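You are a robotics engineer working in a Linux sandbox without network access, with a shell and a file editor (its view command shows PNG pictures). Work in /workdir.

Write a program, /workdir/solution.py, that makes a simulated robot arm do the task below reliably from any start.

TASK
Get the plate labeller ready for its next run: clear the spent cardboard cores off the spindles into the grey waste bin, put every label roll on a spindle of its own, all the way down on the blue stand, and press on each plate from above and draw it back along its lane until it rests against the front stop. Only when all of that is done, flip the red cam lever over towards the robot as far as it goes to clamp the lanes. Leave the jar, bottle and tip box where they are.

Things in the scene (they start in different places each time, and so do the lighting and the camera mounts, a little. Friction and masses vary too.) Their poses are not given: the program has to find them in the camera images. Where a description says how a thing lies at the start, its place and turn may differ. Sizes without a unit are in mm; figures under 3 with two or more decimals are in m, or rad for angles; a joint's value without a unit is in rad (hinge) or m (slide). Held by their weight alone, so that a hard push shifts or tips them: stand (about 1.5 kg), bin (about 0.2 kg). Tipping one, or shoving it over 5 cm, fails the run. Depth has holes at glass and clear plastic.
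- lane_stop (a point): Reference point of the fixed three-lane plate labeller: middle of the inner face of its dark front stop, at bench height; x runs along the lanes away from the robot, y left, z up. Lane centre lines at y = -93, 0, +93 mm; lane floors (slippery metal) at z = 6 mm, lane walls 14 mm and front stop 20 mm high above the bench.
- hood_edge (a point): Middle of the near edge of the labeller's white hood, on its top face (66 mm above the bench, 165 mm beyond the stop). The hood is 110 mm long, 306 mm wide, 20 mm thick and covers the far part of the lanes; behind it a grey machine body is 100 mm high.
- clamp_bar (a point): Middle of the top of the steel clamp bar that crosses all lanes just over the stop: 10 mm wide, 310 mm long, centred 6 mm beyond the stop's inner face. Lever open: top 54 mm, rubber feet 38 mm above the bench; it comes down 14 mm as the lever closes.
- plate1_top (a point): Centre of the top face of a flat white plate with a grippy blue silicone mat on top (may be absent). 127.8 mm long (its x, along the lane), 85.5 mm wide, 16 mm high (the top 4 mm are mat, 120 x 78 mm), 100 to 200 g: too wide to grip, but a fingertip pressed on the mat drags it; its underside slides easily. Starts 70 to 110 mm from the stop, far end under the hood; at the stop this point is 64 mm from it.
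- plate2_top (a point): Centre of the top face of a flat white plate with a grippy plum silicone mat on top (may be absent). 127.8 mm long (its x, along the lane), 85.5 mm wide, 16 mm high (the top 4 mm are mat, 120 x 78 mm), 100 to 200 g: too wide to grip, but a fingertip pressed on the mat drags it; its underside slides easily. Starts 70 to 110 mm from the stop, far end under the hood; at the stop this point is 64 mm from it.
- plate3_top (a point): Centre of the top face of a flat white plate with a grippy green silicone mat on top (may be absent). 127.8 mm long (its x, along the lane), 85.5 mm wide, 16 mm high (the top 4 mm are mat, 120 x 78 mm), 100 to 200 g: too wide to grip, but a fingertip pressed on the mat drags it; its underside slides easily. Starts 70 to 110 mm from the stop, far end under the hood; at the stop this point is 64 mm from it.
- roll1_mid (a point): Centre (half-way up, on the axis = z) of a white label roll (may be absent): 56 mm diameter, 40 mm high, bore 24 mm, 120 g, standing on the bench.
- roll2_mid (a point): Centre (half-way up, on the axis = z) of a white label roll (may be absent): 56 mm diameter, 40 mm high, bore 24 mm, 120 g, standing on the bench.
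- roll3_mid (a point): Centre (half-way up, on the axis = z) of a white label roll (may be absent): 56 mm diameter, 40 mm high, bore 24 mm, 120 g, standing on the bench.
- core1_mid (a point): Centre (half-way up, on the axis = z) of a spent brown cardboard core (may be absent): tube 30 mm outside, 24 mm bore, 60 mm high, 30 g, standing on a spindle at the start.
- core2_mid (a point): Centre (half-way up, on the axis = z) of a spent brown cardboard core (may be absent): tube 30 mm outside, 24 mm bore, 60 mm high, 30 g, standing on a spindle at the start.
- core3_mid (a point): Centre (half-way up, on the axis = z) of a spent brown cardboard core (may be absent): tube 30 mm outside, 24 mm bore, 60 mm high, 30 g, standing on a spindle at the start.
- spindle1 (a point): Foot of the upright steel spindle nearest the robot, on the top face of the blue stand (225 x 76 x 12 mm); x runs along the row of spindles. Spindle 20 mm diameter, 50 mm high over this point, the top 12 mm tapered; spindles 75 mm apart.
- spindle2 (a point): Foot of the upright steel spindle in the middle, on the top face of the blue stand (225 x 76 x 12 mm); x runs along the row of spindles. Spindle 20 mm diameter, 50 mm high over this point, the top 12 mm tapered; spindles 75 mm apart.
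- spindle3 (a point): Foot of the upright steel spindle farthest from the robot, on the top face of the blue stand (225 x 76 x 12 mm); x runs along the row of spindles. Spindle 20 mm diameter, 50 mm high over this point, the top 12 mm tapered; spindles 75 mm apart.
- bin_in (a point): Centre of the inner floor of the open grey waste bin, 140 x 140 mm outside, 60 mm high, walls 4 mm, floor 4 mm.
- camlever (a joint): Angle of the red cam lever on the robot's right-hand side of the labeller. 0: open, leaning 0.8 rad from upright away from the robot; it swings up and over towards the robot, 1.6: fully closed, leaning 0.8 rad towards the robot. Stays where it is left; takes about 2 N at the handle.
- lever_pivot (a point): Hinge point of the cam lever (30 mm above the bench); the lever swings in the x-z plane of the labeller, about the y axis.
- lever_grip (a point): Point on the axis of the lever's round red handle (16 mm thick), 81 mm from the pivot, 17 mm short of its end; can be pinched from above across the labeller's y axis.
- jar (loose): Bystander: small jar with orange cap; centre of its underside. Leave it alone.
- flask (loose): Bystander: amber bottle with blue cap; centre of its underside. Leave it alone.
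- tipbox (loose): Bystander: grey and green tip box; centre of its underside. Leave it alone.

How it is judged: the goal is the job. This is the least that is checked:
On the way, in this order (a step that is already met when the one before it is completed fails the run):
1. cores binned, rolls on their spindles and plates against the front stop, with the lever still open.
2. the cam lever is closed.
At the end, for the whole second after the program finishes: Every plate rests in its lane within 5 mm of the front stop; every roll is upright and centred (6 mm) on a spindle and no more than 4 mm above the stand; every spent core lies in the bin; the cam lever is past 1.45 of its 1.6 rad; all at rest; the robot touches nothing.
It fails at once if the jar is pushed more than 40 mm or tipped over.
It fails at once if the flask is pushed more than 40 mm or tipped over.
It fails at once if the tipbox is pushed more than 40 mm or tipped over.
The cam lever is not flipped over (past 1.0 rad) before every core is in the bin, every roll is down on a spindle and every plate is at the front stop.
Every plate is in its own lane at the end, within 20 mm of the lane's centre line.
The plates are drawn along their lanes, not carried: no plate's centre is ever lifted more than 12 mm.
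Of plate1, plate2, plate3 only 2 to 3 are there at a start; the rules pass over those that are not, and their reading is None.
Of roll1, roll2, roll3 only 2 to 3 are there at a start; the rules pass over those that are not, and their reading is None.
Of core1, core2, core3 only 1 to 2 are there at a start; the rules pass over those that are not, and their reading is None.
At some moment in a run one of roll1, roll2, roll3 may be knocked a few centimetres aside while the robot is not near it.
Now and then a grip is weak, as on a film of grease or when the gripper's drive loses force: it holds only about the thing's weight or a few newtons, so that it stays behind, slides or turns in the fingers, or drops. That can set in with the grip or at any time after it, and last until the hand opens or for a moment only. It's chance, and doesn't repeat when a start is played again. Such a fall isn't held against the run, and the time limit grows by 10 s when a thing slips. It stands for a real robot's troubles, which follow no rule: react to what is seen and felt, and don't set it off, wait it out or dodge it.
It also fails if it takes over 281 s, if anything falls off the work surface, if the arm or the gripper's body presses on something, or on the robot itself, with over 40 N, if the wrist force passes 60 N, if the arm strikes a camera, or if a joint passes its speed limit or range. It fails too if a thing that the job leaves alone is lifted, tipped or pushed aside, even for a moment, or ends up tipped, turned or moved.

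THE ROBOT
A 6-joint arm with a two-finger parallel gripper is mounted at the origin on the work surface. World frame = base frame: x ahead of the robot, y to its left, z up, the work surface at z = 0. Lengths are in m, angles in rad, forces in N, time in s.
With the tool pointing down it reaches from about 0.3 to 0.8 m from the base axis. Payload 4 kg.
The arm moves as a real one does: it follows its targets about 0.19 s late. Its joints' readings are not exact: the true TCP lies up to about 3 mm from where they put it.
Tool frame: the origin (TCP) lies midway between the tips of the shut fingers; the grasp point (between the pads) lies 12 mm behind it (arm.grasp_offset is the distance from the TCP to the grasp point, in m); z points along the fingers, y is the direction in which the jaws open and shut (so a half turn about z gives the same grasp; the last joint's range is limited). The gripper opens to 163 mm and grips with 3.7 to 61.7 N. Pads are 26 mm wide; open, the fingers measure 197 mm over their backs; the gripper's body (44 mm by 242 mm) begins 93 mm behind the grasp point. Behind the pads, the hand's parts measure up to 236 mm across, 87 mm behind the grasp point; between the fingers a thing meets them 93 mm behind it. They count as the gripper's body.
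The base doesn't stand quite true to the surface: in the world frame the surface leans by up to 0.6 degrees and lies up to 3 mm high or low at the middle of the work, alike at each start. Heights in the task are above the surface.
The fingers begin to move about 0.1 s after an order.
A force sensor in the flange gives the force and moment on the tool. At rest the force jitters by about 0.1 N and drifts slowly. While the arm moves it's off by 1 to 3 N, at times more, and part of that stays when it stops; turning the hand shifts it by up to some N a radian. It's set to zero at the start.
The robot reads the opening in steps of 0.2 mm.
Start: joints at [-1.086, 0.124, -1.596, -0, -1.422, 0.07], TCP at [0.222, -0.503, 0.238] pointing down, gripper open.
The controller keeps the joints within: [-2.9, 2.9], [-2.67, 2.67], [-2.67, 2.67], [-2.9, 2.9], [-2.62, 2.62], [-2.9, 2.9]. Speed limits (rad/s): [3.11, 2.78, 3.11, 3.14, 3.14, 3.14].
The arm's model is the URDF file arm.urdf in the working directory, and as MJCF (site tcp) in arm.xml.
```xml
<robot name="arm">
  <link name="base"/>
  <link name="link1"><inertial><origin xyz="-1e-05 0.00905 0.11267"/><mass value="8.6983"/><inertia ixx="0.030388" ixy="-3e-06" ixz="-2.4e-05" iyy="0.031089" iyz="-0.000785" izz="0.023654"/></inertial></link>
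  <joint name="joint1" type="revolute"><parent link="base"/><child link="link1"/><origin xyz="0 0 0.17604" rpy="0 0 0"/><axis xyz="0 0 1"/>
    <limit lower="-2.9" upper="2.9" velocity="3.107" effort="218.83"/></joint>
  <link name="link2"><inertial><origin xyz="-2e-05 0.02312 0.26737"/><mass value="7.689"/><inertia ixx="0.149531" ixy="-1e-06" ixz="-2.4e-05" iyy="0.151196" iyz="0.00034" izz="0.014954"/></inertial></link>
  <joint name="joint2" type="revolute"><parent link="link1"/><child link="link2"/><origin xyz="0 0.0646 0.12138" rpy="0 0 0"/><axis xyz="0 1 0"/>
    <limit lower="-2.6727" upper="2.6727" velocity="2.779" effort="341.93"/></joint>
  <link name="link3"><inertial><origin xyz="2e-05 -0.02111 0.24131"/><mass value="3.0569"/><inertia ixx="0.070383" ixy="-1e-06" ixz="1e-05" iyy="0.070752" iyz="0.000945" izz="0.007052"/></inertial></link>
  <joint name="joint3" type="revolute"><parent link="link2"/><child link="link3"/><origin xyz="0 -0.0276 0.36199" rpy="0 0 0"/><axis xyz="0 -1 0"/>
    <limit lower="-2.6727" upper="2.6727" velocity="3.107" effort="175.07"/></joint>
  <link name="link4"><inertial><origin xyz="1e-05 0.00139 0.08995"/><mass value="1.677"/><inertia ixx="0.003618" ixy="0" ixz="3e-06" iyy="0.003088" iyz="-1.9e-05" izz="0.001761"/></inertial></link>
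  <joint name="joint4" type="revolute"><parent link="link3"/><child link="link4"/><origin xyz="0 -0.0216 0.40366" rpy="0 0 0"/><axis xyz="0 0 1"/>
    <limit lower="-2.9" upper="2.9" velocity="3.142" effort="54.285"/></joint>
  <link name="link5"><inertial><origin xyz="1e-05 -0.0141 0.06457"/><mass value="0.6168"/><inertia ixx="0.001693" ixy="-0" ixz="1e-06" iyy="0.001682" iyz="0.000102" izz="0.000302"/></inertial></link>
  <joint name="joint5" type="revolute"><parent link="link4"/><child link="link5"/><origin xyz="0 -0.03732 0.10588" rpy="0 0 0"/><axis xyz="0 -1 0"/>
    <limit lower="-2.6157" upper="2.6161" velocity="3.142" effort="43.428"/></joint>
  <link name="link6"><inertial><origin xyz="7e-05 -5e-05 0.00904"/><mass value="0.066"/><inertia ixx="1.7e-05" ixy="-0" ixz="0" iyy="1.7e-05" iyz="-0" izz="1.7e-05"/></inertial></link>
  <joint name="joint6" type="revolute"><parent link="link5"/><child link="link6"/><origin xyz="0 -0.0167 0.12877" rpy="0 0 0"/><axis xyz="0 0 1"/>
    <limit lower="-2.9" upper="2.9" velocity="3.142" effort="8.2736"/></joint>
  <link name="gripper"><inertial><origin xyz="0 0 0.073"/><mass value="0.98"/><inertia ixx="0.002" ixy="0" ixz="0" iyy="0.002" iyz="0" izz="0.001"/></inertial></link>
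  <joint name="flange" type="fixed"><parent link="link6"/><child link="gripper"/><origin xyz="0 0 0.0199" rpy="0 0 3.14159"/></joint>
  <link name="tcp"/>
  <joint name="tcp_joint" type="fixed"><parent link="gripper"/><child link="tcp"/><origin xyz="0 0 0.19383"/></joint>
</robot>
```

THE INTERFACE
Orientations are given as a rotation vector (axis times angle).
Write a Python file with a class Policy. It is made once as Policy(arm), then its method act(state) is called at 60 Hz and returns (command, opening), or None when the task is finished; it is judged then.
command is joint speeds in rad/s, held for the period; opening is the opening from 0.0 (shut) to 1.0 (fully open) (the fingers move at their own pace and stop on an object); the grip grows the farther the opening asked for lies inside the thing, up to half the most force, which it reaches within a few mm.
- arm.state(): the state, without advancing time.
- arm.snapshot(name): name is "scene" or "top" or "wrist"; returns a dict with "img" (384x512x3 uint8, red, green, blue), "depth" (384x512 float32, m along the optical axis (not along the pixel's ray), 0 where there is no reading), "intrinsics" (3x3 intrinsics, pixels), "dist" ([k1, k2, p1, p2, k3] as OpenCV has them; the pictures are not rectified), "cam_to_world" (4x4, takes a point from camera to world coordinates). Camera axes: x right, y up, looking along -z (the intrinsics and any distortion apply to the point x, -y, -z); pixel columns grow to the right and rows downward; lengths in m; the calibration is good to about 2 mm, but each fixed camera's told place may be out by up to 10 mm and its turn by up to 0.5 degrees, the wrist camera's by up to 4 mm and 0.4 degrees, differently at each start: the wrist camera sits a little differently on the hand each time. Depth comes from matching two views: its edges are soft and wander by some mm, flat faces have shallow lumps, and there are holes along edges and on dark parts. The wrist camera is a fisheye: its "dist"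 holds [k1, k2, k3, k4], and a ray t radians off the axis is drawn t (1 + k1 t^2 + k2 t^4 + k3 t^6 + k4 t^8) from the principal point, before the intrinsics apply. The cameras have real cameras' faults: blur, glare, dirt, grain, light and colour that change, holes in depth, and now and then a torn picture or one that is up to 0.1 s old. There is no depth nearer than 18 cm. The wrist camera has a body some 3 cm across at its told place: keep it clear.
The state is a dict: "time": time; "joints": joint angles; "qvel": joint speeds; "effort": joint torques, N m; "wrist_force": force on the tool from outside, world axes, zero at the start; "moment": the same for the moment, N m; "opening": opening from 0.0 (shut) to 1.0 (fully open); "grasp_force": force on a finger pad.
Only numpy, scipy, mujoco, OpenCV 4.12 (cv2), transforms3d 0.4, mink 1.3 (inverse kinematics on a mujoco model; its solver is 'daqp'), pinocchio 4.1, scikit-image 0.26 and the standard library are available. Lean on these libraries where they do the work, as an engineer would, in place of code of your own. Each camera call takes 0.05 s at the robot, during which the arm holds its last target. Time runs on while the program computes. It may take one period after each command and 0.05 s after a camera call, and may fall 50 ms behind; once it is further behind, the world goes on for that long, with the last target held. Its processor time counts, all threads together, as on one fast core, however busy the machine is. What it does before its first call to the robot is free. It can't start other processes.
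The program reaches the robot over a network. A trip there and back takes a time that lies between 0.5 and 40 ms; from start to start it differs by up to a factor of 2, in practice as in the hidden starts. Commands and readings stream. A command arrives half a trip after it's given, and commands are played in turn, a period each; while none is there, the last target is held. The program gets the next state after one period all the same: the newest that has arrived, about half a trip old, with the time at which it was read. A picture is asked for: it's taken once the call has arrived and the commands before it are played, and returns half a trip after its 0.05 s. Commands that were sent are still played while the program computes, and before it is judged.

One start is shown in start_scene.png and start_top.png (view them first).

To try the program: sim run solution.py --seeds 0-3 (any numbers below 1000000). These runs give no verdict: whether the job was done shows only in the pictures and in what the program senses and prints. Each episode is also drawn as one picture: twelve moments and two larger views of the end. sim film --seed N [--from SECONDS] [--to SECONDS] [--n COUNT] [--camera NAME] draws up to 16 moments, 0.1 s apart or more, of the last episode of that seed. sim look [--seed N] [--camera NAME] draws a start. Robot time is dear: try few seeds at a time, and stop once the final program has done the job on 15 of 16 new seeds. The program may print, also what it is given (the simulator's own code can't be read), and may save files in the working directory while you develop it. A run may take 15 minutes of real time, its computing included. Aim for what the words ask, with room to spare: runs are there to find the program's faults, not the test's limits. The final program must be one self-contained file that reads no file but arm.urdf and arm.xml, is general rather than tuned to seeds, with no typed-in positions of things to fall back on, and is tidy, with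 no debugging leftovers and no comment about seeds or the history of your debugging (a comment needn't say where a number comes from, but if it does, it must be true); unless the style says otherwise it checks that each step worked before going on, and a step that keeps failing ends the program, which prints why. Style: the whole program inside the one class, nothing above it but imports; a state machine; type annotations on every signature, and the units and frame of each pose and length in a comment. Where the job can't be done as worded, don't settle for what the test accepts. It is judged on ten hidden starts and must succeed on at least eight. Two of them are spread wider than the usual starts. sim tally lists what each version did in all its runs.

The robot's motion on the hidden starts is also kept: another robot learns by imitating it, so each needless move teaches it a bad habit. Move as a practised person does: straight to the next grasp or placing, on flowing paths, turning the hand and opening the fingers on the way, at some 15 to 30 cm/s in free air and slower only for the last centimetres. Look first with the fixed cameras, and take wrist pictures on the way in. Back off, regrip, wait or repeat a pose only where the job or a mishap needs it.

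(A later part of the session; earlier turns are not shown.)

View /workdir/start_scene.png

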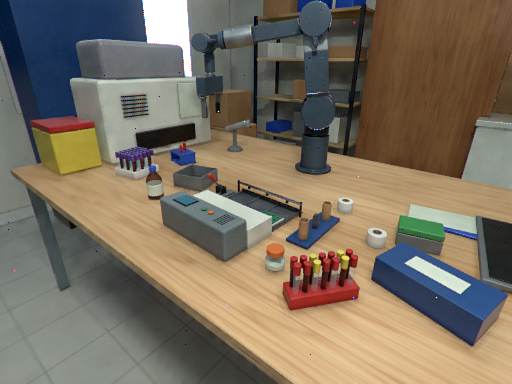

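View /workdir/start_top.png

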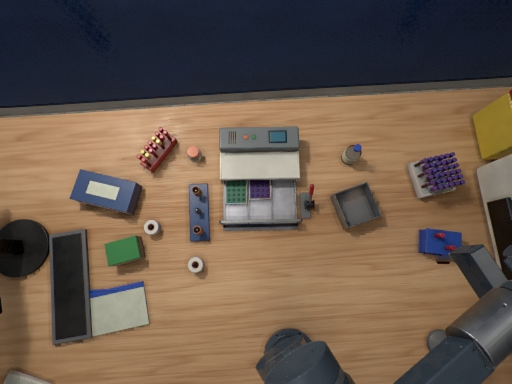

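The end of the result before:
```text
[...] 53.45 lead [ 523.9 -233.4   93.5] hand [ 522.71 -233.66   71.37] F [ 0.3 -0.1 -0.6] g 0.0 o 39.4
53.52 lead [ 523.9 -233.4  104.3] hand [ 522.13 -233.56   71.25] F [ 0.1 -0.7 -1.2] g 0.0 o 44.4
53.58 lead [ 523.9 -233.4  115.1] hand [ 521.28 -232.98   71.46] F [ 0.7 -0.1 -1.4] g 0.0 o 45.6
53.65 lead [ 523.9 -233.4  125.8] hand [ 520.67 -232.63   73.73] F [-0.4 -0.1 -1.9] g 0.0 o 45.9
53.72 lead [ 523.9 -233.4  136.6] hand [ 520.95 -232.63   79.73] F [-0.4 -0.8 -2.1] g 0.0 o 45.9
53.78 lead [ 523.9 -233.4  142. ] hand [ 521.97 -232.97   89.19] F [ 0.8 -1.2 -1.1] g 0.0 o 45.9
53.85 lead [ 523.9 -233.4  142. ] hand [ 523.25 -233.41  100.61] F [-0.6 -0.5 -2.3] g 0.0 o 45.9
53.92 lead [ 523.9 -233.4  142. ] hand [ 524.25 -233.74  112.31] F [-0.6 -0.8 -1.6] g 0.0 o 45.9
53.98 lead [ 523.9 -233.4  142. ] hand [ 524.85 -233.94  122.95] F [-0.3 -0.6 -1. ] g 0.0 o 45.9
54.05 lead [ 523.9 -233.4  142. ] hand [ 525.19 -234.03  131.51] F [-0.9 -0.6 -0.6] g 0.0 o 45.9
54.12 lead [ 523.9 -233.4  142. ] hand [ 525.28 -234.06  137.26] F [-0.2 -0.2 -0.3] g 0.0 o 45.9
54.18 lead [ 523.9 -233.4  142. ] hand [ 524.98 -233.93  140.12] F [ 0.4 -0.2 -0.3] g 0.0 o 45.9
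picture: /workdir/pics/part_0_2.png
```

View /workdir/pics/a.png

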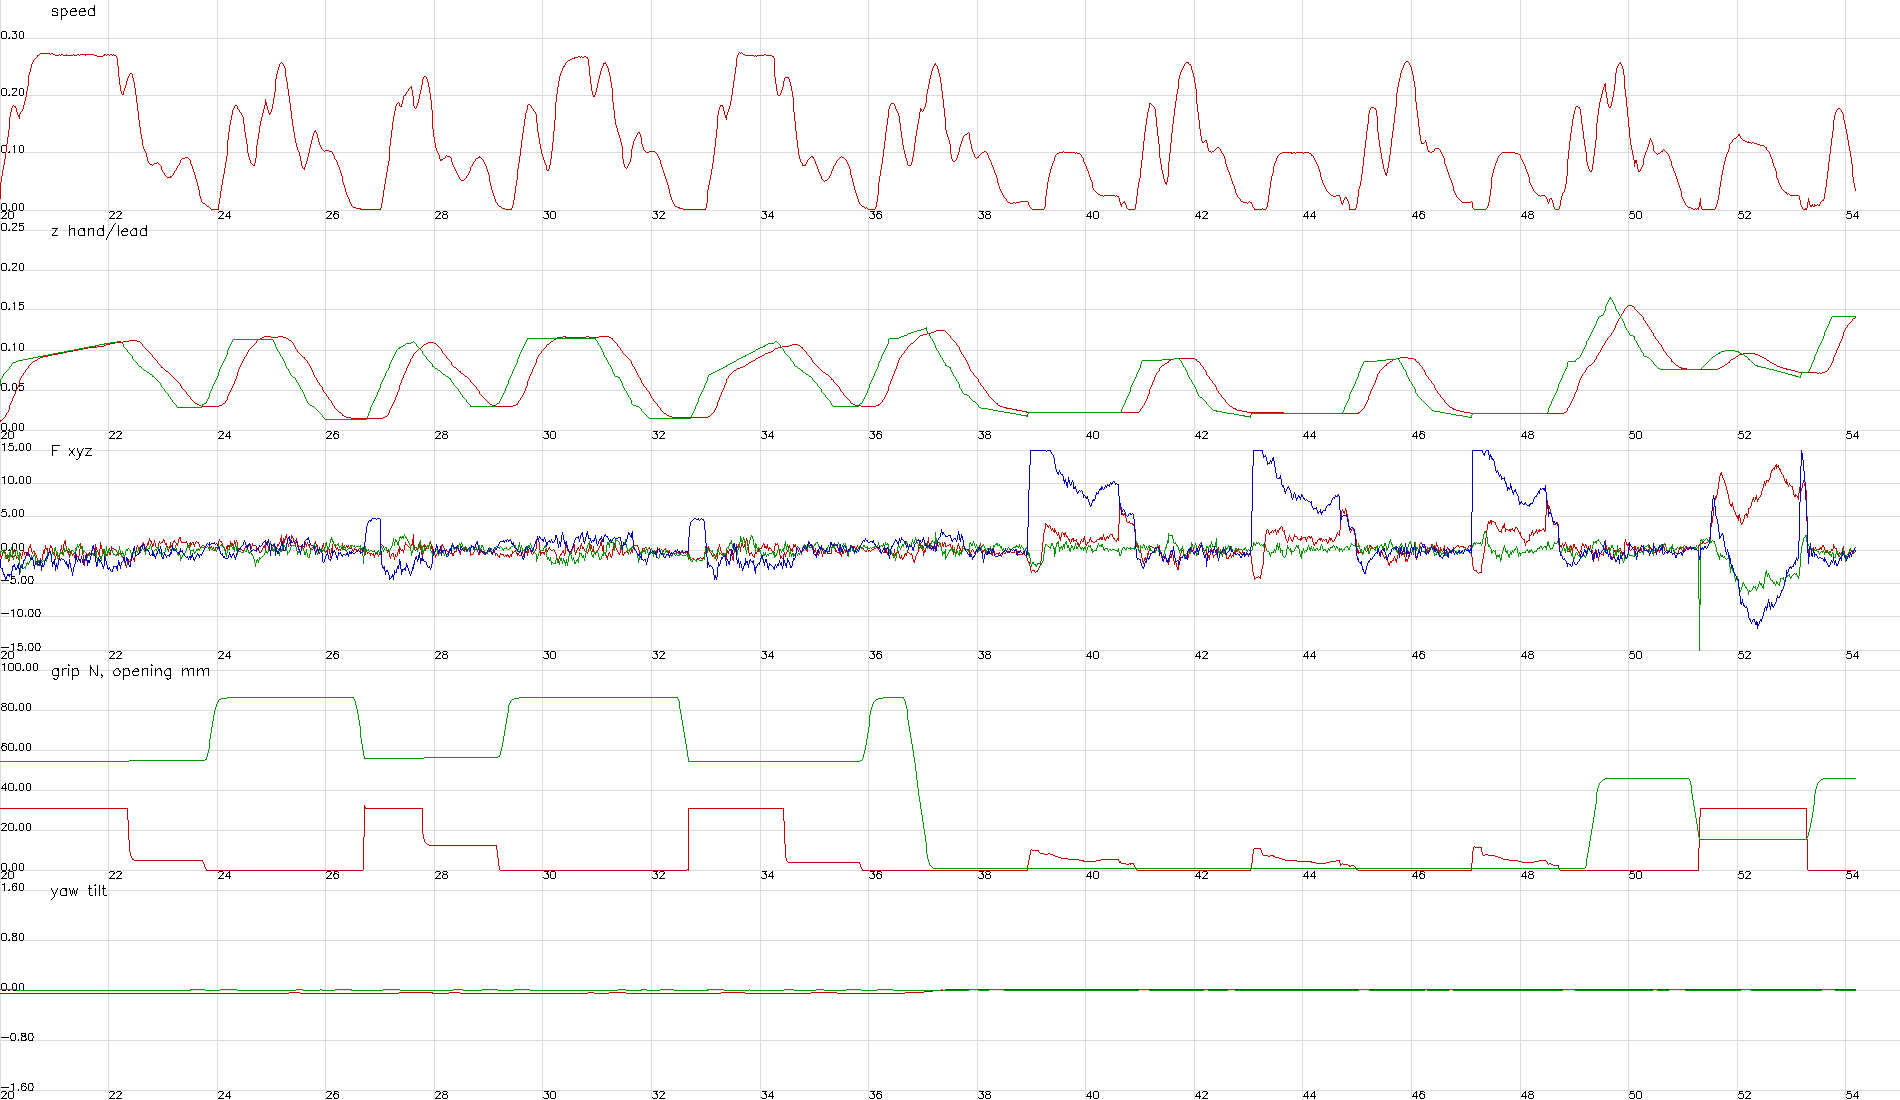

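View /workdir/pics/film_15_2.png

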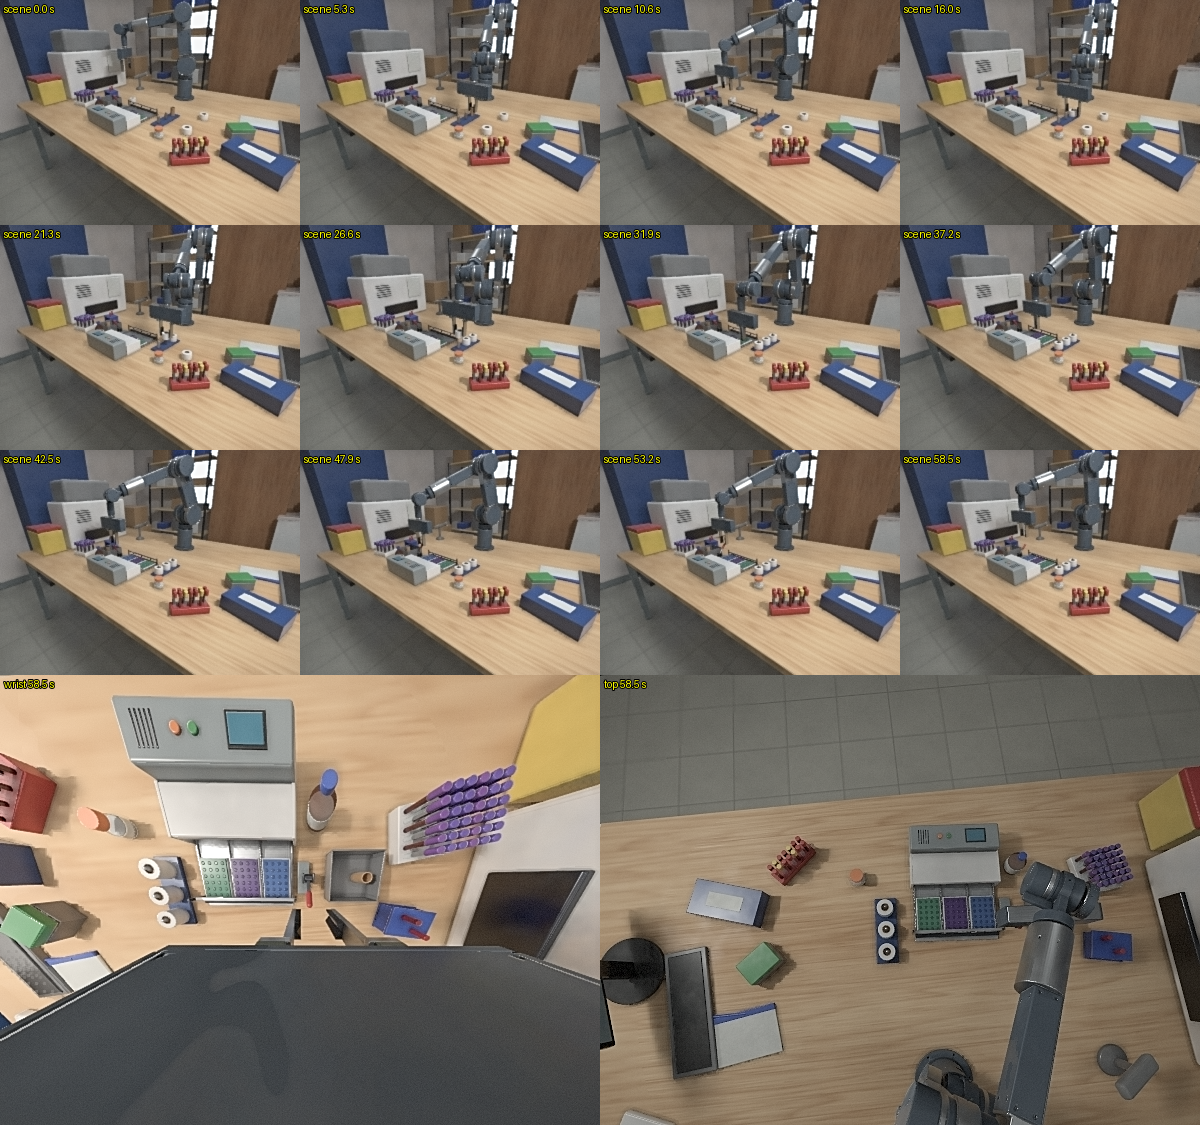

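```bash
cd /workdir; rm data/r117870394.pkl data/r126186139.pkl data/r124016323.pkl; cat > dev/a.py <<'E'
from off import *
tiles=[]
def prof(P,lab,txt):
    p=Policy(Arm()); L=np.c_[p._local(lab,P),P[:,2]]
    k=(abs(L[:,1]+0.19)<0.03)&(abs(L[:,0]-0.08)<0.12); L=L[k]
    im=np.full((400,640,3),255,np.uint8)
    for v in range(-40,200,20): im[:,int((v+40)*2.6)]=220; cv2.putText(im,str(v),(int((v+40)*2.6),395),0,0.35,(0,0,0))
    for v in range(0,140,10): im[380-int(v*2.6)]=220
    for x,y,h in L:
        c=(0,0,200) if abs(y+0.19)<0.009 else (200,150,0)
        cv2.circle(im,(int((x+0.04)*2600),380-int(h*2600)),1,c,-1)
    cv2.putText(im,txt,(5,15),0,0.5,(0,0,0)); tiles.append(im)
for f,ids in (('r119621560',(38,39,40,41)),('r610073383',(36,38))):
    d=load(f'data/{f}.pkl')
    for i in ids:
        s=dict(d['shots'][i]); s['cam_to_world']=s['pose']@np.diag([1,-1,-1,1]); W=cloud(s).reshape(-1,3); W=W[np.isfinite(W[:,0])]; W[:,2]-=W[:,:2]@s['bench'][:2]+s['bench'][2]
        prof(W,d['things']['labeller'],f+' %d'%i)
for i in (2,4,5):
    d=load(f'data/s{i}.pkl'); p=Policy(Arm()); sh=shoot(p,d['top'],'top',d['state']); p._read_scene(sh); k=np.isfinite(sh.height); prof(np.c_[sh.points[k][:,:2],sh.height[k]],p.labeller.place,'top %d'%i)
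cv2.imwrite('pics/a.png',np.vstack([np.hstack(tiles[i:i+3]) for i in (0,3,6)]))
E
python dev/a.py
```

View /workdir/pics/a.png

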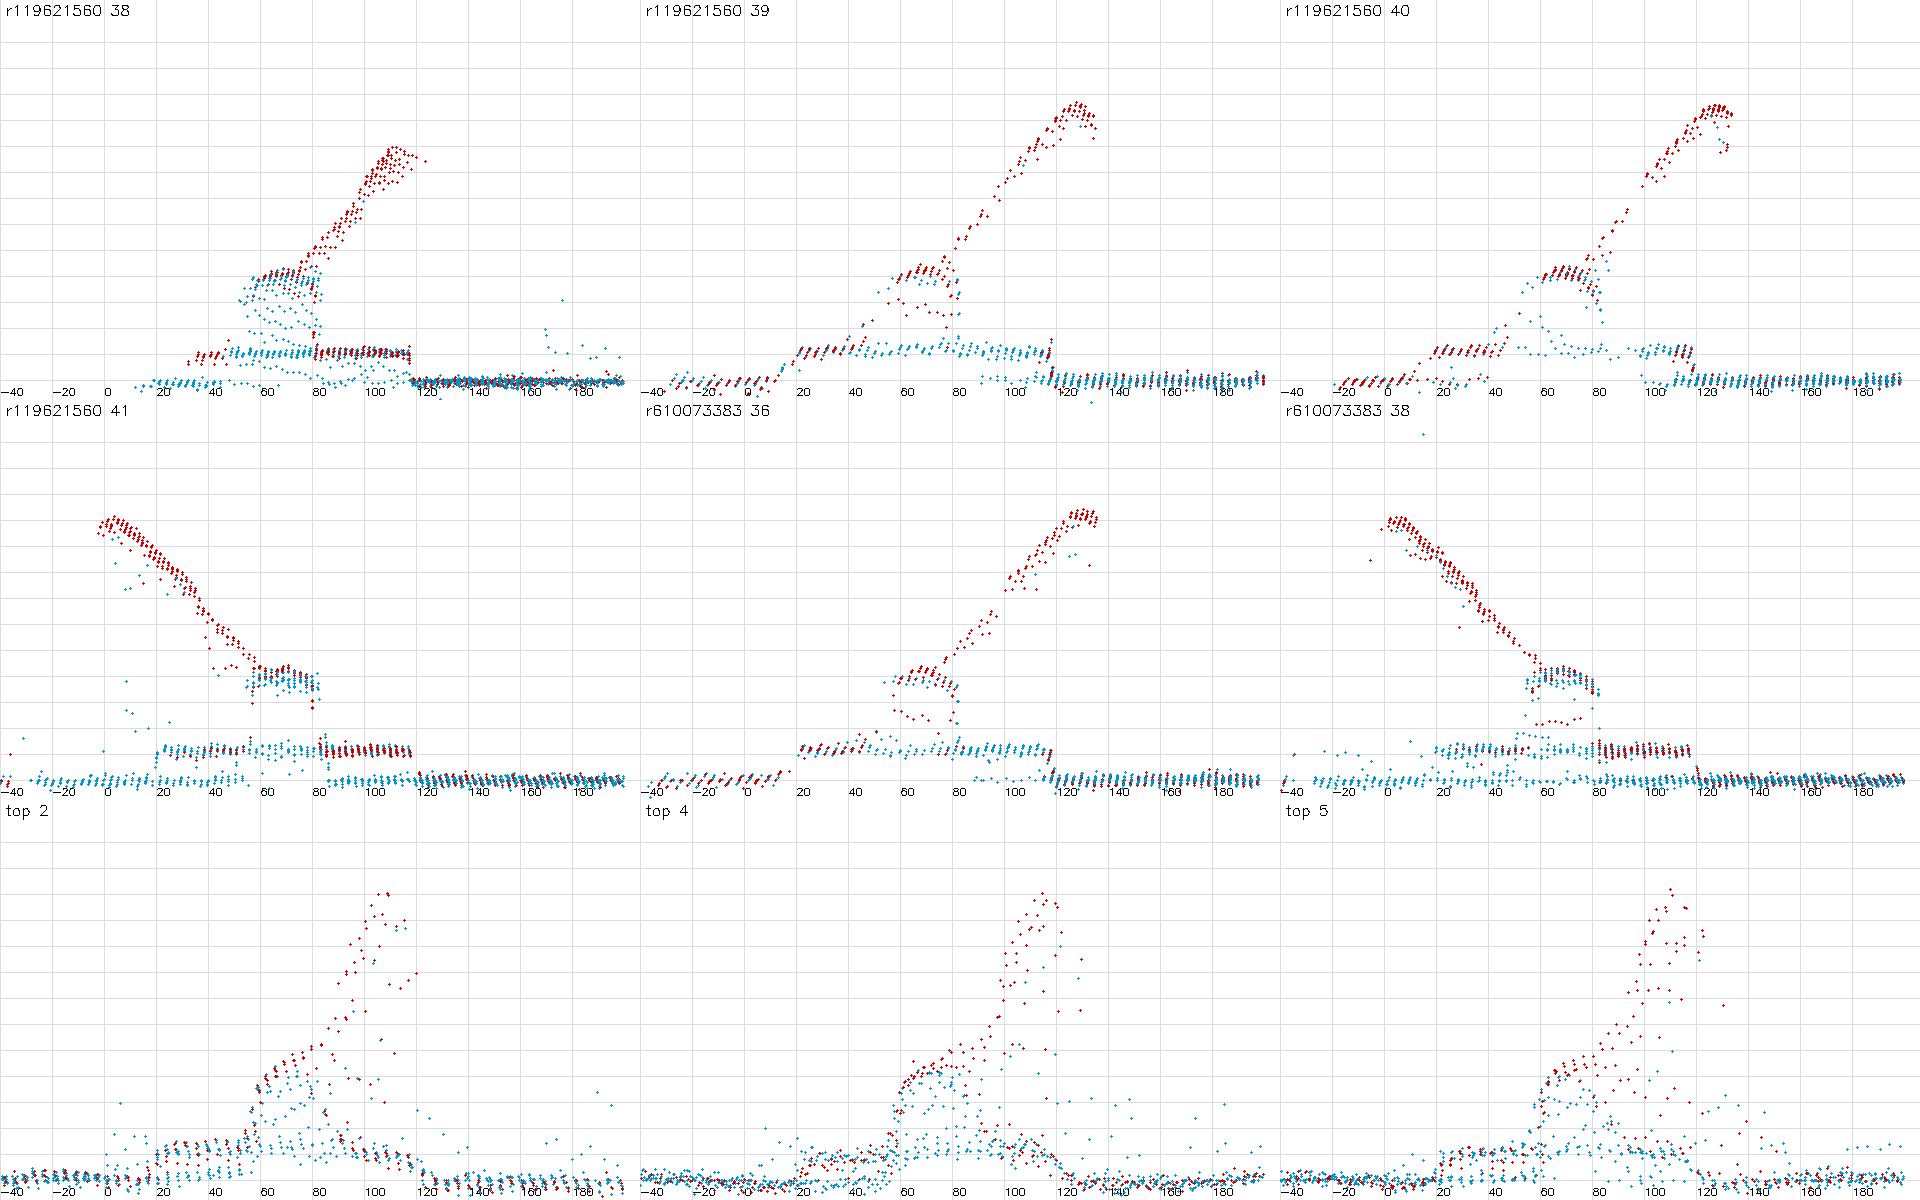

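```bash
cd /workdir; python - <<'E'
import sys; sys.path.insert(0,'dev'); from ed import Ed
e=Ed()
e.t=e.t[:e.t.index("    def _handle_points")]+'''    def _find_lever(self, shot: Shot) -> Optional[Thing]:
        """The lever's pivot, roughly: the red handle on the labeller's right leads down to the hub."""
        red, green, blue = np.moveaxis(shot.raw["img"].astype(np.int16), 2, 0)
        picked = (red > 1.45 * np.maximum(green, blue)) & (shot.height > 0.06) & (shot.height < 0.14)
        x, y = self._local(self.labeller.place, shot.points[picked]).T
        beside = (x > -0.03) & (x < self.HOOD_X + 0.03) & (y < -0.155) & (y > -0.235)
        if np.count_nonzero(beside) < 4:
            return None
        x, y = np.median(x[beside]), np.median(y[beside])
        rows = self._around(shot, self._at(self.labeller, x, y), 0.09, 0.015)
        hub = rows[rows[:, 2] > self.PIVOT_HEIGHT, 0]
        pivot = self._at(self.labeller, x + np.percentile(hub, 3) + self.HUB_HALF, y)
        self.lean = float(np.arcsin(np.clip((x - self._local(self.labeller.place, pivot)[0]) / 0.07, -0.7, 0.7)))
        return self.Thing("lever", pivot[:4])

    def _see_lever(self, shot: Shot) -> bool:
        """Updates the pivot's place from the hub, and the lean from a rod fitted to the handle."""
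        x, y, height = self._around(shot, self.lever.place, 0.11, 0.022).T
        hub = x[(np.abs(x) < 0.028) & (np.abs(height - self.HUB_TOP) < 0.005)]
        ends = np.percentile(hub, (4, 96)) if len(hub) > 25 else np.zeros(2)
        whole = abs(np.ptp(ends) - 2 * self.HUB_HALF) < 0.006
        ahead = ends.mean() if whole else 0.0
        rows = np.c_[x - ahead, y, height - self.PIVOT_HEIGHT]  # m, from the pivot
        rows = rows[(np.abs(np.hypot(rows[:, 0], rows[:, 2]) - self.LEVER_ARM) < 0.024) & (rows[:, 2] > 0.035)]
        if len(rows) < 20:
            return False

        def misfit(unknown: np.ndarray) -> np.ndarray:
            """Distances (m) from the surface of a handle with this lean (rad) and sideways shift (m)."""
            axis, offsets = np.array([np.sin(unknown[0]), 0.0, np.cos(unknown[0])]), rows - (0.0, unknown[1], 0.0)
            along = np.minimum(offsets @ axis, self.LEVER_ARM + 0.017 - self.HANDLE_WIDTH / 2)
            return np.linalg.norm(offsets - along[:, None] * axis, axis=1) - self.HANDLE_WIDTH / 2

        x, y, z = np.median(rows, axis=0)
        self.lean, aside = least_squares(misfit, [np.arctan2(x, z - 0.008), y], loss="soft_l1", f_scale=0.001).x
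        place = self._at(self.lever, ahead, aside)[:4]
        place[2] = shot.bench @ (*place[:2], 1)
        self._fuse(self.lever, place, np.hypot([0.0015 if whole else 1.0, 0.0015, 0.0015, 1.0], shot.drift))
        return True
'''
e.between('''        handle = self._handle_points(shot)''','''        if len(self.loose) < 2''','''        self.lever = self._find_lever(shot)
        if self.lever is None:
            return "the lever is not to be seen"
''')
e.rep("    LEVER_LEAN = 0.8","    HUB_HALF, HUB_TOP = 0.012, 0.040  # half length and height of the hub around the pivot\n    LEVER_LEAN = 0.8")
e.rep("        self.lean = self.LEVER_LEAN\n","        self.lean = 0.0  # rad, the lever's\n")
e.between('''            self._ease()
            self._tare()
            for lean''','''        yield from self._wait(0.15)''','''            self.eased = True
            self._tare()
            for lean in np.arange(self.lean, -self.LEVER_LEAN - 0.25, -0.025):
                ending = lean < -self.LEVER_LEAN + 0.08
                if not (yield from self._move(pose(lean), 0.025 if ending else 0.13, 35.0)):
                    break
                push = self._push()
                resistance = push[:2] @ self._axes(self.lever.place[3])[:, 0] * np.cos(lean) - push[2] * np.sin(lean)
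                if lean < -self.LEVER_LEAN and resistance > 9.0:  # N along the arc: the lever is at its stop
                    break
            self._halt()
        self._open(gap)
''')
e.between("    FIRM = 0.008","\n    # Things","    FIRM = 0.008  # how far inside a thing the opening is asked for\n    LIGHT = 0.0003  # the same for a grip in which a blocked thing slides before the wrist force gets high\n")
e.between("    def _ease(","    def _width",'''    def _open(self, gap: float) -> None:
        """Asks for this opening (m)."""
        self.gap, self.eased = gap, False

''')
e.t=e.t.replace("self._ease()","self.eased = True")
e.rep("        self.held: Opt","        self.eased = False  # whether the grip is kept light\n        self.held: Opt")
e.rep('''        self.leads.append(self.lead.copy())
''','''        if self.eased:
            self.gap = self._width() - self.LIGHT
        self.leads.append(self.lead.copy())
''')
e.rep("self.gap = self.ROLL_WIDTH - self.FIRM","self._open(self.ROLL_WIDTH - self.FIRM)")
e.rep('''        self.gap, self.held, self.hang, self.missing = self.ROLL_WIDTH + 0.030, None, 0.0, "roll"
''','''        self._open(self.ROLL_WIDTH + 0.030)
        self.held, self.hang, self.missing = None, 0.0, "roll"
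''')
e.rep("self.gap = max(self.gap, self._width() + 0.020)","self._open(max(self.gap, self._width() + 0.020))")
e.rep('''        self.gap = gap
        yield from self._wait(0.05)''','''        self._open(gap)
        yield from self._wait(0.05)''')
# slope
e.rep("        self.top_fix = np.zeros(2)","        self.slopes: list[np.ndarray] = []  # the bench's dz/dx and dz/dy in each picture\n        self.top_fix = np.zeros(2)")
e.rep("        return self.Shot(","        self.slopes.append(bench[:2])\n        return self.Shot(")
e.rep('''            self.lead[:2] += back * min((0.10 if done < gap - 0.006 else 0.025) * self.DT, stroke - done)
''','''            self.lead[:3] += along * min((0.10 if done < gap - 0.006 else 0.025) * self.DT, stroke - done)
''')
e.rep('''        back = -self._at(self.labeller, 1.0)[:2] + self.labeller.place[:2]  # unit vector, world
''','''        back = -self._axes(self.labeller.place[3])[:, 0]  # world direction
        along = np.append(back, np.median(self.slopes, axis=0) @ back)
''')
e.save()
e=Ed('dev/wrap.py')
e.rep("    def dump(self):\n","    def dump(self):\n        import cv2\n        for s in self.shots: s['img']=cv2.imencode('.jpg',s['img'],[cv2.IMWRITE_JPEG_QUALITY,97])[1]; s['depth']=(np.clip(s['depth'],0,3)*2e4).astype(np.uint16)\n")
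e.save()
e=Ed('dev/u.py')
e.rep("def load(f): return pickle.load(open(f,'rb'))","""def load(f):
    d=pickle.load(open(f,'rb'))
    for s in d.get('shots',[]):
        if s['depth'].dtype==np.uint16: s['depth']=(s['depth']/2e4).astype(np.float32); s['img']=cv2.imdecode(s['img'],1)
    return d""")
e.save()
E
cat >> dev/off.py <<'E'
def replay(p,s):
    """A Shot from a logged picture, with its logged calibration."""
    r=dict(s); r['cam_to_world']=s['pose']@np.diag([1.,-1,-1,1]); p.mount_fixes=[np.zeros(3)]*9; f=p.top_fix; p.top_fix=np.zeros(2)
    sh=shoot(p,r,s['cam'],s['before']); p.top_fix=f; sh.drift=s['drift']; return sh
E
cat > dev/a.py <<'E'
from off import *
for i in range(8):
    d=load(f'data/s{i}.pkl'); p=Policy(Arm()); sh=shoot(p,d['top'],'top',d['state']); p._read_scene(sh); print(i,p._local(p.labeller.place,p.lever.place),p.lean)
for f,ids in (('r119621560',(38,39,40,41)),('r610073383',(35,36,37,38))):
    d=load(f'data/{f}.pkl'); p=Policy(Arm()); p._read_scene(replay(p,d['shots'][1])); p.lever.place[:2]+=d['top_fix']; p.labeller.place=d['things']['labeller']; b=p.lever.place.copy()
    for i in ids:
        p.lever.spread[:]=0.1; p.lever.place=b.copy(); print(p._see_lever(replay(p,d['shots'][i])),p._local(p.labeller.place,p.lever.place),p.lever.spread[0],p.lean)
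E
python dev/a.py
```

```text
0 [ 0.071 -0.188] 0.775397496610753
1 [ 0.0722 -0.1915] 0.775397496610753
2 [ 0.0715 -0.1923] 0.47129986779674676
3 [ 0.0709 -0.1907] 0.775397496610753
4 [ 0.0731 -0.1893] 0.5501797497928049
5 [ 0.0731 -0.188 ] 0.5317337474361457
6 [ 0.0712 -0.1905] 0.775397496610753
7 [ 0.0728 -0.19  ] 0.6965243958457463
True [ 0.0696 -0.1939] 0.00414335014260846 0.7129637493540842
True [ 0.0703 -0.1929] 0.0029618829111182935 0.7007173502100186
True [ 0.071  -0.1934] 0.0015245446657039209 0.6992026608825916
True [ 0.0688 -0.1934] 0.0015240040543455379 -0.8058009535328217
True [ 0.0691 -0.1935] 0.001978614004217069 0.7505616741336536
True [ 0.0697 -0.194 ] 0.001655977802939743 0.7474918841911662
True [ 0.0703 -0.1937] 0.001500093202560846 0.7466385409655718
True [ 0.0689 -0.1934] 0.0015208264359902318 -0.8013874489988392
```

```bash
cd /workdir; rm data/r*.pkl; sim run dev/wrap.py --seeds 5-8
```

```text
seed 5: ran (50.37 s, 0.29 s of it while the program computed)
  peaks (forces smoothed over 0.04 s; joint_speed as a share of its limit): {'wrist_N': 23.68, 'joint_speed': 0.37}
  printed:
    25.8 s: lost hold of a roll
    data/r525641516 mount [-1.9244 -1.0626 -1.2004] topfix [1.7612 0.3592] matfix -0.0013689148849743427 lean -0.8115520459863578 ['roll', 'roll', 'roll'] 1
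seed 6: ran (46.95 s, 0.33 s of it while the program computed)
  peaks (forces smoothed over 0.04 s; joint_speed as a share of its limit): {'wrist_N': 24.39, 'joint_speed': 0.24}
  printed:
    data/r448859325 mount [ 1.8385 -1.5424  0.502 ] topfix [8.401  1.2814] matfix -0.0028416275946000907 lean -0.8086924460479095 ['roll', 'roll', None] 2
seed 7: ran (57.18 s, 0.27 s of it while the program computed)
  peaks (forces smoothed over 0.04 s; joint_speed as a share of its limit): {'wrist_N': 22.61, 'joint_speed': 0.29}
  printed:
    data/r493924094 mount [ 2.0718  0.8965 -0.4347] topfix [7.284  2.7137] matfix -0.0036348593410903372 lean -0.8023196180253814 ['roll', 'roll', 'roll'] 2
seed 8: stopped at 42.77 s: the force at the wrist passed 60 N (42.77 s, 0.27 s of it while the program computed)
  peaks (forces smoothed over 0.04 s; joint_speed as a share of its limit): {'wrist_N': 69.51, 'joint_speed': 0.29}
  printed:
    22.0 s: lost hold of a roll
    25.3 s: lost hold of a roll
    34.6 s: no hold on a roll
    42.7 s: no hold on a lying roll
seed 5 drawn, picture: /workdir/pics/film_19_5.png
seed 6 drawn, picture: /workdir/pics/film_19_6.png
seed 7 drawn, picture: /workdir/pics/film_19_7.png
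seed 8 drawn, picture: /workdir/pics/film_19_8.png
4 run
```

```bash
cd /workdir; sim film --seed 8 --from 20 --to 42.8 --n 16 --camera wrist; sim film --seed 8 --from 27 --to 42.8 --n 16 --camera top
```

View /workdir/pics/film_19_8.png

```text
picture: /workdir/pics/part_1_8.png
picture: /workdir/pics/part_2_8.png
```

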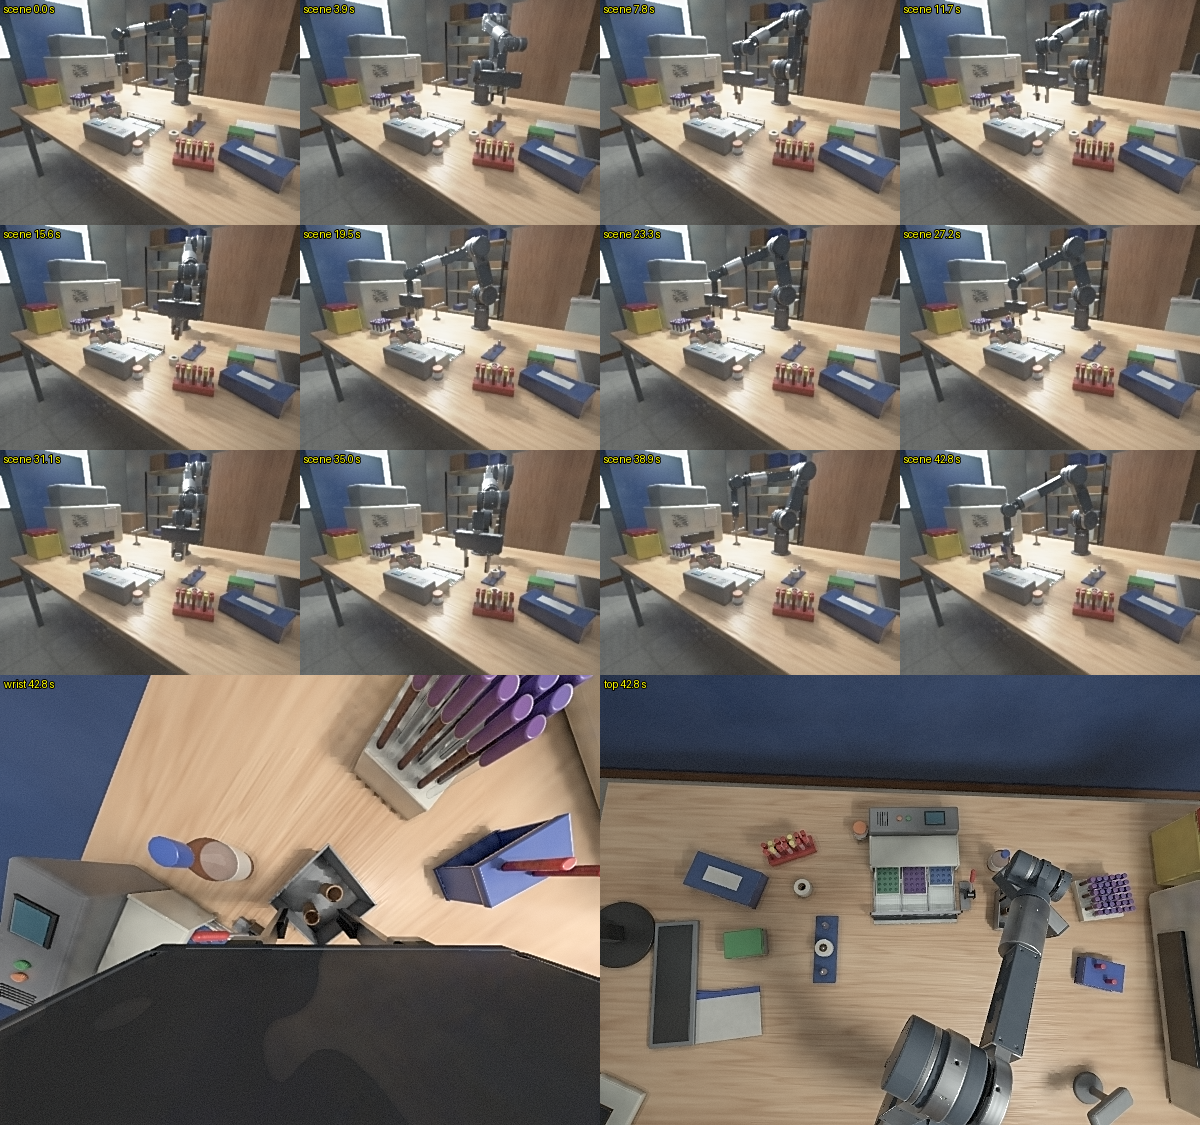

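```bash
cd /workdir; python - <<'E'
import sys; sys.path.insert(0,'dev'); from ed import Ed
e=Ed('dev/wrap.py')
e.between("    def dump(self):","    def act(",'''    def dump(self,last=True):
        import cv2
        for s in self.shots:
            if s['depth'].dtype!=np.uint16: s['img']=cv2.imencode('.jpg',s['img'],[cv2.IMWRITE_JPEG_QUALITY,97])[1]; s['depth']=(np.clip(s['depth'],0,3)*2e4).astype(np.uint16)
        if last: print(self.fn,'lean %.3f'%self.lean,self.spindles,self.binned,'plates left',self.plates)
        pickle.dump(dict(log=self.log,shots=self.shots,relief=self.relief,top_fix=self.top_fix,things={k:getattr(self,k).place for k in ('labeller','stand','bin','lever') if getattr(self,k)}),open(self.fn+'.pkl','wb'))
    def _find_missing(self,shot):
        r=super()._find_missing(shot); self.note('     find',self.missing,r,self.loose[-1:] if r else ''); self.dump(False); return r
    def _fit_hand(self,*a):
        r=super()._fit_hand(*a); self.note('     fit',a[0],a[1],r); return r
''')
e.rep("    def note(self,*a): self.notes.append('%.2f '%self.now['time']+' '.join(str(x) for x in a))","    def note(self,*a): print('%.2f'%self.now['time'],*a,file=self.out,flush=True)")
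e.rep("self.notes=[]","self.fn='data/r%d'%(time.time_ns()//1000%10**7); self.out=open(self.fn+'.txt','w'); print(self.fn)")
e.save()
E
rm data/r*; sim run dev/wrap.py --seeds 8; grep -v "gap\|'stand'" data/r*.txt | cut -c1-220
```

```text
seed 8: stopped at 36.04 s: the force at the wrist passed 60 N (36.04 s, 0.21 s of it while the program computed)
  peaks (forces smoothed over 0.04 s; joint_speed as a share of its limit): {'wrist_N': 63.0, 'joint_speed': 0.29}
  printed:
    data/r2953119
    27.8 s: no hold on a roll
    36.0 s: no hold on a lying roll
seed 8 drawn, picture: /workdir/pics/film_20_8.png
1 run
0.00 == _survey [] [] {} 0.0
0.00   shot 0 wrist hand [ 0.2216 -0.5033  0.2382 -1.156 ] drift [0. 0. 0. 0.]
0.00   shot 1 top hand [ 0.2216 -0.5033  0.2382 -1.156 ] drift [0. 0. 0. 0.]
0.00      match ['labeller'] [0.5412 0.0004 0.0043 0.0556] play [0.    0.006 0.    0.   ] 0.65 0.91
0.00      match ['labeller'] [0.541  0.0106 0.0043 0.0502] play [0.    0.003 0.    0.   ] 0.88 0.92
0.00      match ['bin'] [ 0.5616 -0.33    0.0023 -0.0775] play [0. 0. 0. 0.] 0.85 0.92
0.00      match ['bin'] [ 0.5621 -0.3305  0.0023 -0.0792] play [0. 0. 0. 0.] 0.85 0.91
0.00      match ['roll'] [ 0.4017 -0.4236  0.001   0.    ] play [0. 0. 0. 0.] 0.88 0.91
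0.00      match ['roll'] [0.6162 0.2763 0.0063 0.    ] play [0. 0. 0. 0.] 0.88 0.91
0.00 == _pull_core ['core', None, 'core'] [('roll', [0.402, -0.424]), ('roll', [0.616, 0.276])] {0.093: 0.0785, 0.0: 0.0725, -0.093: 0.1068} 0.76223172434397
3.23   shot 2 wrist hand [ 0.327   0.1676  0.1621 -0.1616] drift [0.0024 0.0113 0.0012 0.0157]
3.83   shot 3 wrist hand [0.3496 0.3    0.138  0.0058] drift [0.0013 0.0059 0.0037 0.0053]
4.17   shot 4 wrist hand [0.3532 0.3138 0.107  0.0143] drift [0.0001 0.0004 0.0048 0.    ]
5.77 == _bin_core [None, None, 'core'] [('roll', [0.403, -0.419]), ('roll', [0.618, 0.281])] {0.093: 0.0785, 0.0: 0.0725, -0.093: 0.1068} 0.76223172434397
8.18   shot 5 wrist hand [ 0.5216 -0.217   0.126   0.0179] drift [0.0033 0.0103 0.     0.    ]
8.18      match ['bin'] [ 0.5634 -0.3293  0.001  -0.0871] play [0. 0. 0. 0.] 0.73 0.84
9.42   shot 6 top hand [ 0.5641 -0.3547  0.0727  0.0092] drift [0. 0. 0. 0.]
9.42      match ['roll'] [0.6183 0.2805 0.0066 0.    ] play [0. 0. 0. 0.] 0.81 0.88
9.92   shot 7 wrist hand [ 0.5611 -0.3533  0.0867  0.0088] drift [0.0004 0.0002 0.0058 0.    ]
9.92      inbin 0.3108935128518972
9.92 == _pull_core [None, None, 'core'] [('roll', [0.403, -0.419]), ('roll', [0.618, 0.281])] {0.093: 0.0785, 0.0: 0.0725, -0.093: 0.1068} 0.76223172434397
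12.28   shot 8 wrist hand [0.5138 0.1745 0.1417 0.0127] drift [0.001  0.0107 0.0002 0.0002]
12.87   shot 9 wrist hand [0.5016 0.3047 0.1377 0.0171] drift [0.0009 0.0057 0.0025 0.0006]
13.21   shot 10 wrist hand [0.5026 0.3177 0.1066 0.0149] drift [0.0001 0.0001 0.0048 0.0001]
14.82 == _bin_core [None, None, None] [('roll', [0.403, -0.419]), ('roll', [0.618, 0.281])] {0.093: 0.0785, 0.0: 0.0725, -0.093: 0.1068} 0.76223172434397
16.94   shot 11 wrist hand [ 0.5483 -0.1569  0.1244  0.0175] drift [0.0011 0.0107 0.0001 0.0001]
16.94      match ['bin'] [ 0.5641 -0.3267  0.0018 -0.0904] play [0. 0. 0. 0.] 0.55 0.73
18.16   shot 12 top hand [ 0.5635 -0.2986  0.0729  0.0158] drift [0. 0. 0. 0.]
18.16      match ['roll'] [ 0.4043 -0.4203  0.0012  0.    ] play [0. 0. 0. 0.] 0.57 0.6
18.16      match ['roll'] [0.6277 0.4019 0.0072 0.    ] play [0. 0. 0. 0.] 0.83 0.88
18.66   shot 13 wrist hand [ 0.5604 -0.2975  0.0871  0.0153] drift [0.0004 0.0002 0.0057 0.    ]
18.66      inbin 0.3064312736443884
18.66 == _pick [None, None, None] [('roll', [0.403, -0.419]), ('roll', [0.618, 0.281]), ('roll', [0.628, 0.402])] {0.093: 0.0785, 0.0: 0.0725, -0.093: 0.1068} 0.76223172434397
19.27   shot 14 wrist hand [ 0.5135 -0.3361  0.1257  0.0163] drift [0.0084 0.006  0.001  0.0005]
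19.27      match ['roll'] [ 0.4724 -0.4264 -0.0008  0.0167] play [0.0375 0.0585 0.     0.    ] 0.12 0.12
19.86   shot 15 wrist hand [ 0.4117 -0.4136  0.1082  0.0125] drift [0.0042 0.0036 0.0026 0.0005]
19.86      match ['roll'] [ 0.404  -0.424  -0.0018  0.0167] play [0.0015 0.     0.     0.    ] 0.88 0.89
20.21   shot 16 wrist hand [ 0.4046 -0.4203  0.0716  0.0181] drift [0.0001 0.0004 0.0051 0.0003]
20.21      match ['roll'] [ 0.4041 -0.4236 -0.0019  0.0167] play [0.     0.0015 0.     0.    ] 0.88 0.89
21.59 == _mount_roll [None, None, None] [('roll', [0.618, 0.281]), ('roll', [0.628, 0.402])] {0.093: 0.0785, 0.0: 0.0725, -0.093: 0.1068} 0.76223172434397
24.31   shot 17 wrist hand [0.4245 0.1955 0.107  0.0135] drift [0.0004 0.0108 0.0007 0.    ]
25.97   shot 18 top hand [0.4255 0.3164 0.0297 0.0145] drift [0. 0. 0. 0.]
25.97      match ['roll'] [0.6262 0.4026 0.007  0.    ] play [0. 0. 0. 0.] 0.85 0.9
26.63   shot 19 wrist hand [0.4261 0.3169 0.0739 0.0145] drift [0.0006 0.0005 0.007  0.    ]
26.63 == _pick [None, 'roll', None] [('roll', [0.618, 0.281]), ('roll', [0.628, 0.402])] {0.093: 0.0785, 0.0: 0.0725, -0.093: 0.1068} 0.76223172434397
27.23   shot 20 wrist hand [0.4822 0.3089 0.1165 0.0177] drift [0.0099 0.0019 0.0002 0.0007]
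27.23      match ['roll'] [0.6313 0.3618 0.0039 0.0113] play [0.0075 0.     0.     0.    ] 0.06 0.96
27.80   shot 21 wrist hand [0.6077 0.2857 0.109  0.0118] drift [0.0058 0.0012 0.0028 0.0005]
27.80      match ['roll'] [0.5738 0.2175 0.0033 0.0113] play [0.003  0.0045 0.     0.    ] 0.17 0.17
27.80 FAILED no hold on a roll
27.80 == _search [None, 'roll', None] [('roll', [0.628, 0.402])] {0.093: 0.0785, 0.0: 0.0725, -0.093: 0.1068} 0.76223172434397
28.23   shot 22 wrist hand [0.6086 0.2854 0.1153 0.0113] drift [0.0007 0.     0.0009 0.0003]
28.23      find roll False 
28.23   shot 23 top hand [0.6086 0.2854 0.1153 0.0113] drift [0. 0. 0. 0.]
28.23      find roll False 
29.54   shot 24 wrist hand [0.5188 0.244  0.2198 0.0113] drift [0.0006 0.0004 0.0005 0.0001]
29.54      find roll False 
29.54   shot 25 top hand [0.5188 0.244  0.2198 0.0113] drift [0. 0. 0. 0.]
29.54      find roll False 
33.39   shot 26 wrist hand [ 0.2222 -0.5017  0.2393 -1.1541] drift [0.     0.0004 0.0002 0.0003]
33.39      match ['lying roll'] [ 0.562  -0.3032 -0.0025 -0.8571] play [0.002  0.002  0.     0.1963] 0.45 0.81
33.39      match ['roll'] [ 0.7323 -0.2781 -0.0024  0.    ] play [0.002 0.002 0.    0.   ] 0.24 0.25
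33.39      match ['lying roll'] [ 0.7201 -0.2828 -0.0025 -0.7222] play [0.002  0.004  0.     0.1963] 0.37 0.42
33.39      find roll True [Policy.Thing(shape='lying roll', place=array([ 0.562 , -0.3032, -0.0025, -0.8571]), base=0.007538081943988799, spread=array([0.002, 0.002, 0.002, 0.1  ]))]
33.39 == _pick [None, 'roll', None] [('roll', [0.628, 0.402]), ('lying roll', [0.562, -0.303])] {0.093: 0.0785, 0.0: 0.0725, -0.093: 0.1068} 0.76223172434397
34.86   shot 27 wrist hand [ 0.4433 -0.3718  0.1595 -0.9603] drift [0.0093 0.0056 0.0031 0.0078]
34.86      match ['lying roll'] [ 0.5192 -0.2757 -0.0006 -1.3571] play [0. 0. 0. 0.] 0.07 0.24
35.44   shot 28 wrist hand [ 0.5514 -0.3089  0.1151 -0.8647] drift [0.0051 0.003  0.0043 0.0043]
35.44      match ['lying roll'] [ 0.5781 -0.2549  0.0001 -1.2068] play [0.0015 0.     0.     0.    ] 0.09 0.36
35.77   shot 29 wrist hand [ 0.5634 -0.3051  0.0841 -0.8584] drift [0.0001 0.0001 0.0046 0.    ]
35.77      match ['lying roll'] [ 0.5157 -0.3244 -0.     -0.3571] play [0. 0. 0. 0.] 0.14 0.36
36.02 FAILED no hold on a lying roll
36.02 == _search [None, 'roll', None] [('roll', [0.628, 0.402])] {0.093: 0.0785, 0.0: 0.0725, -0.093: 0.1068} 0.76223172434397
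```

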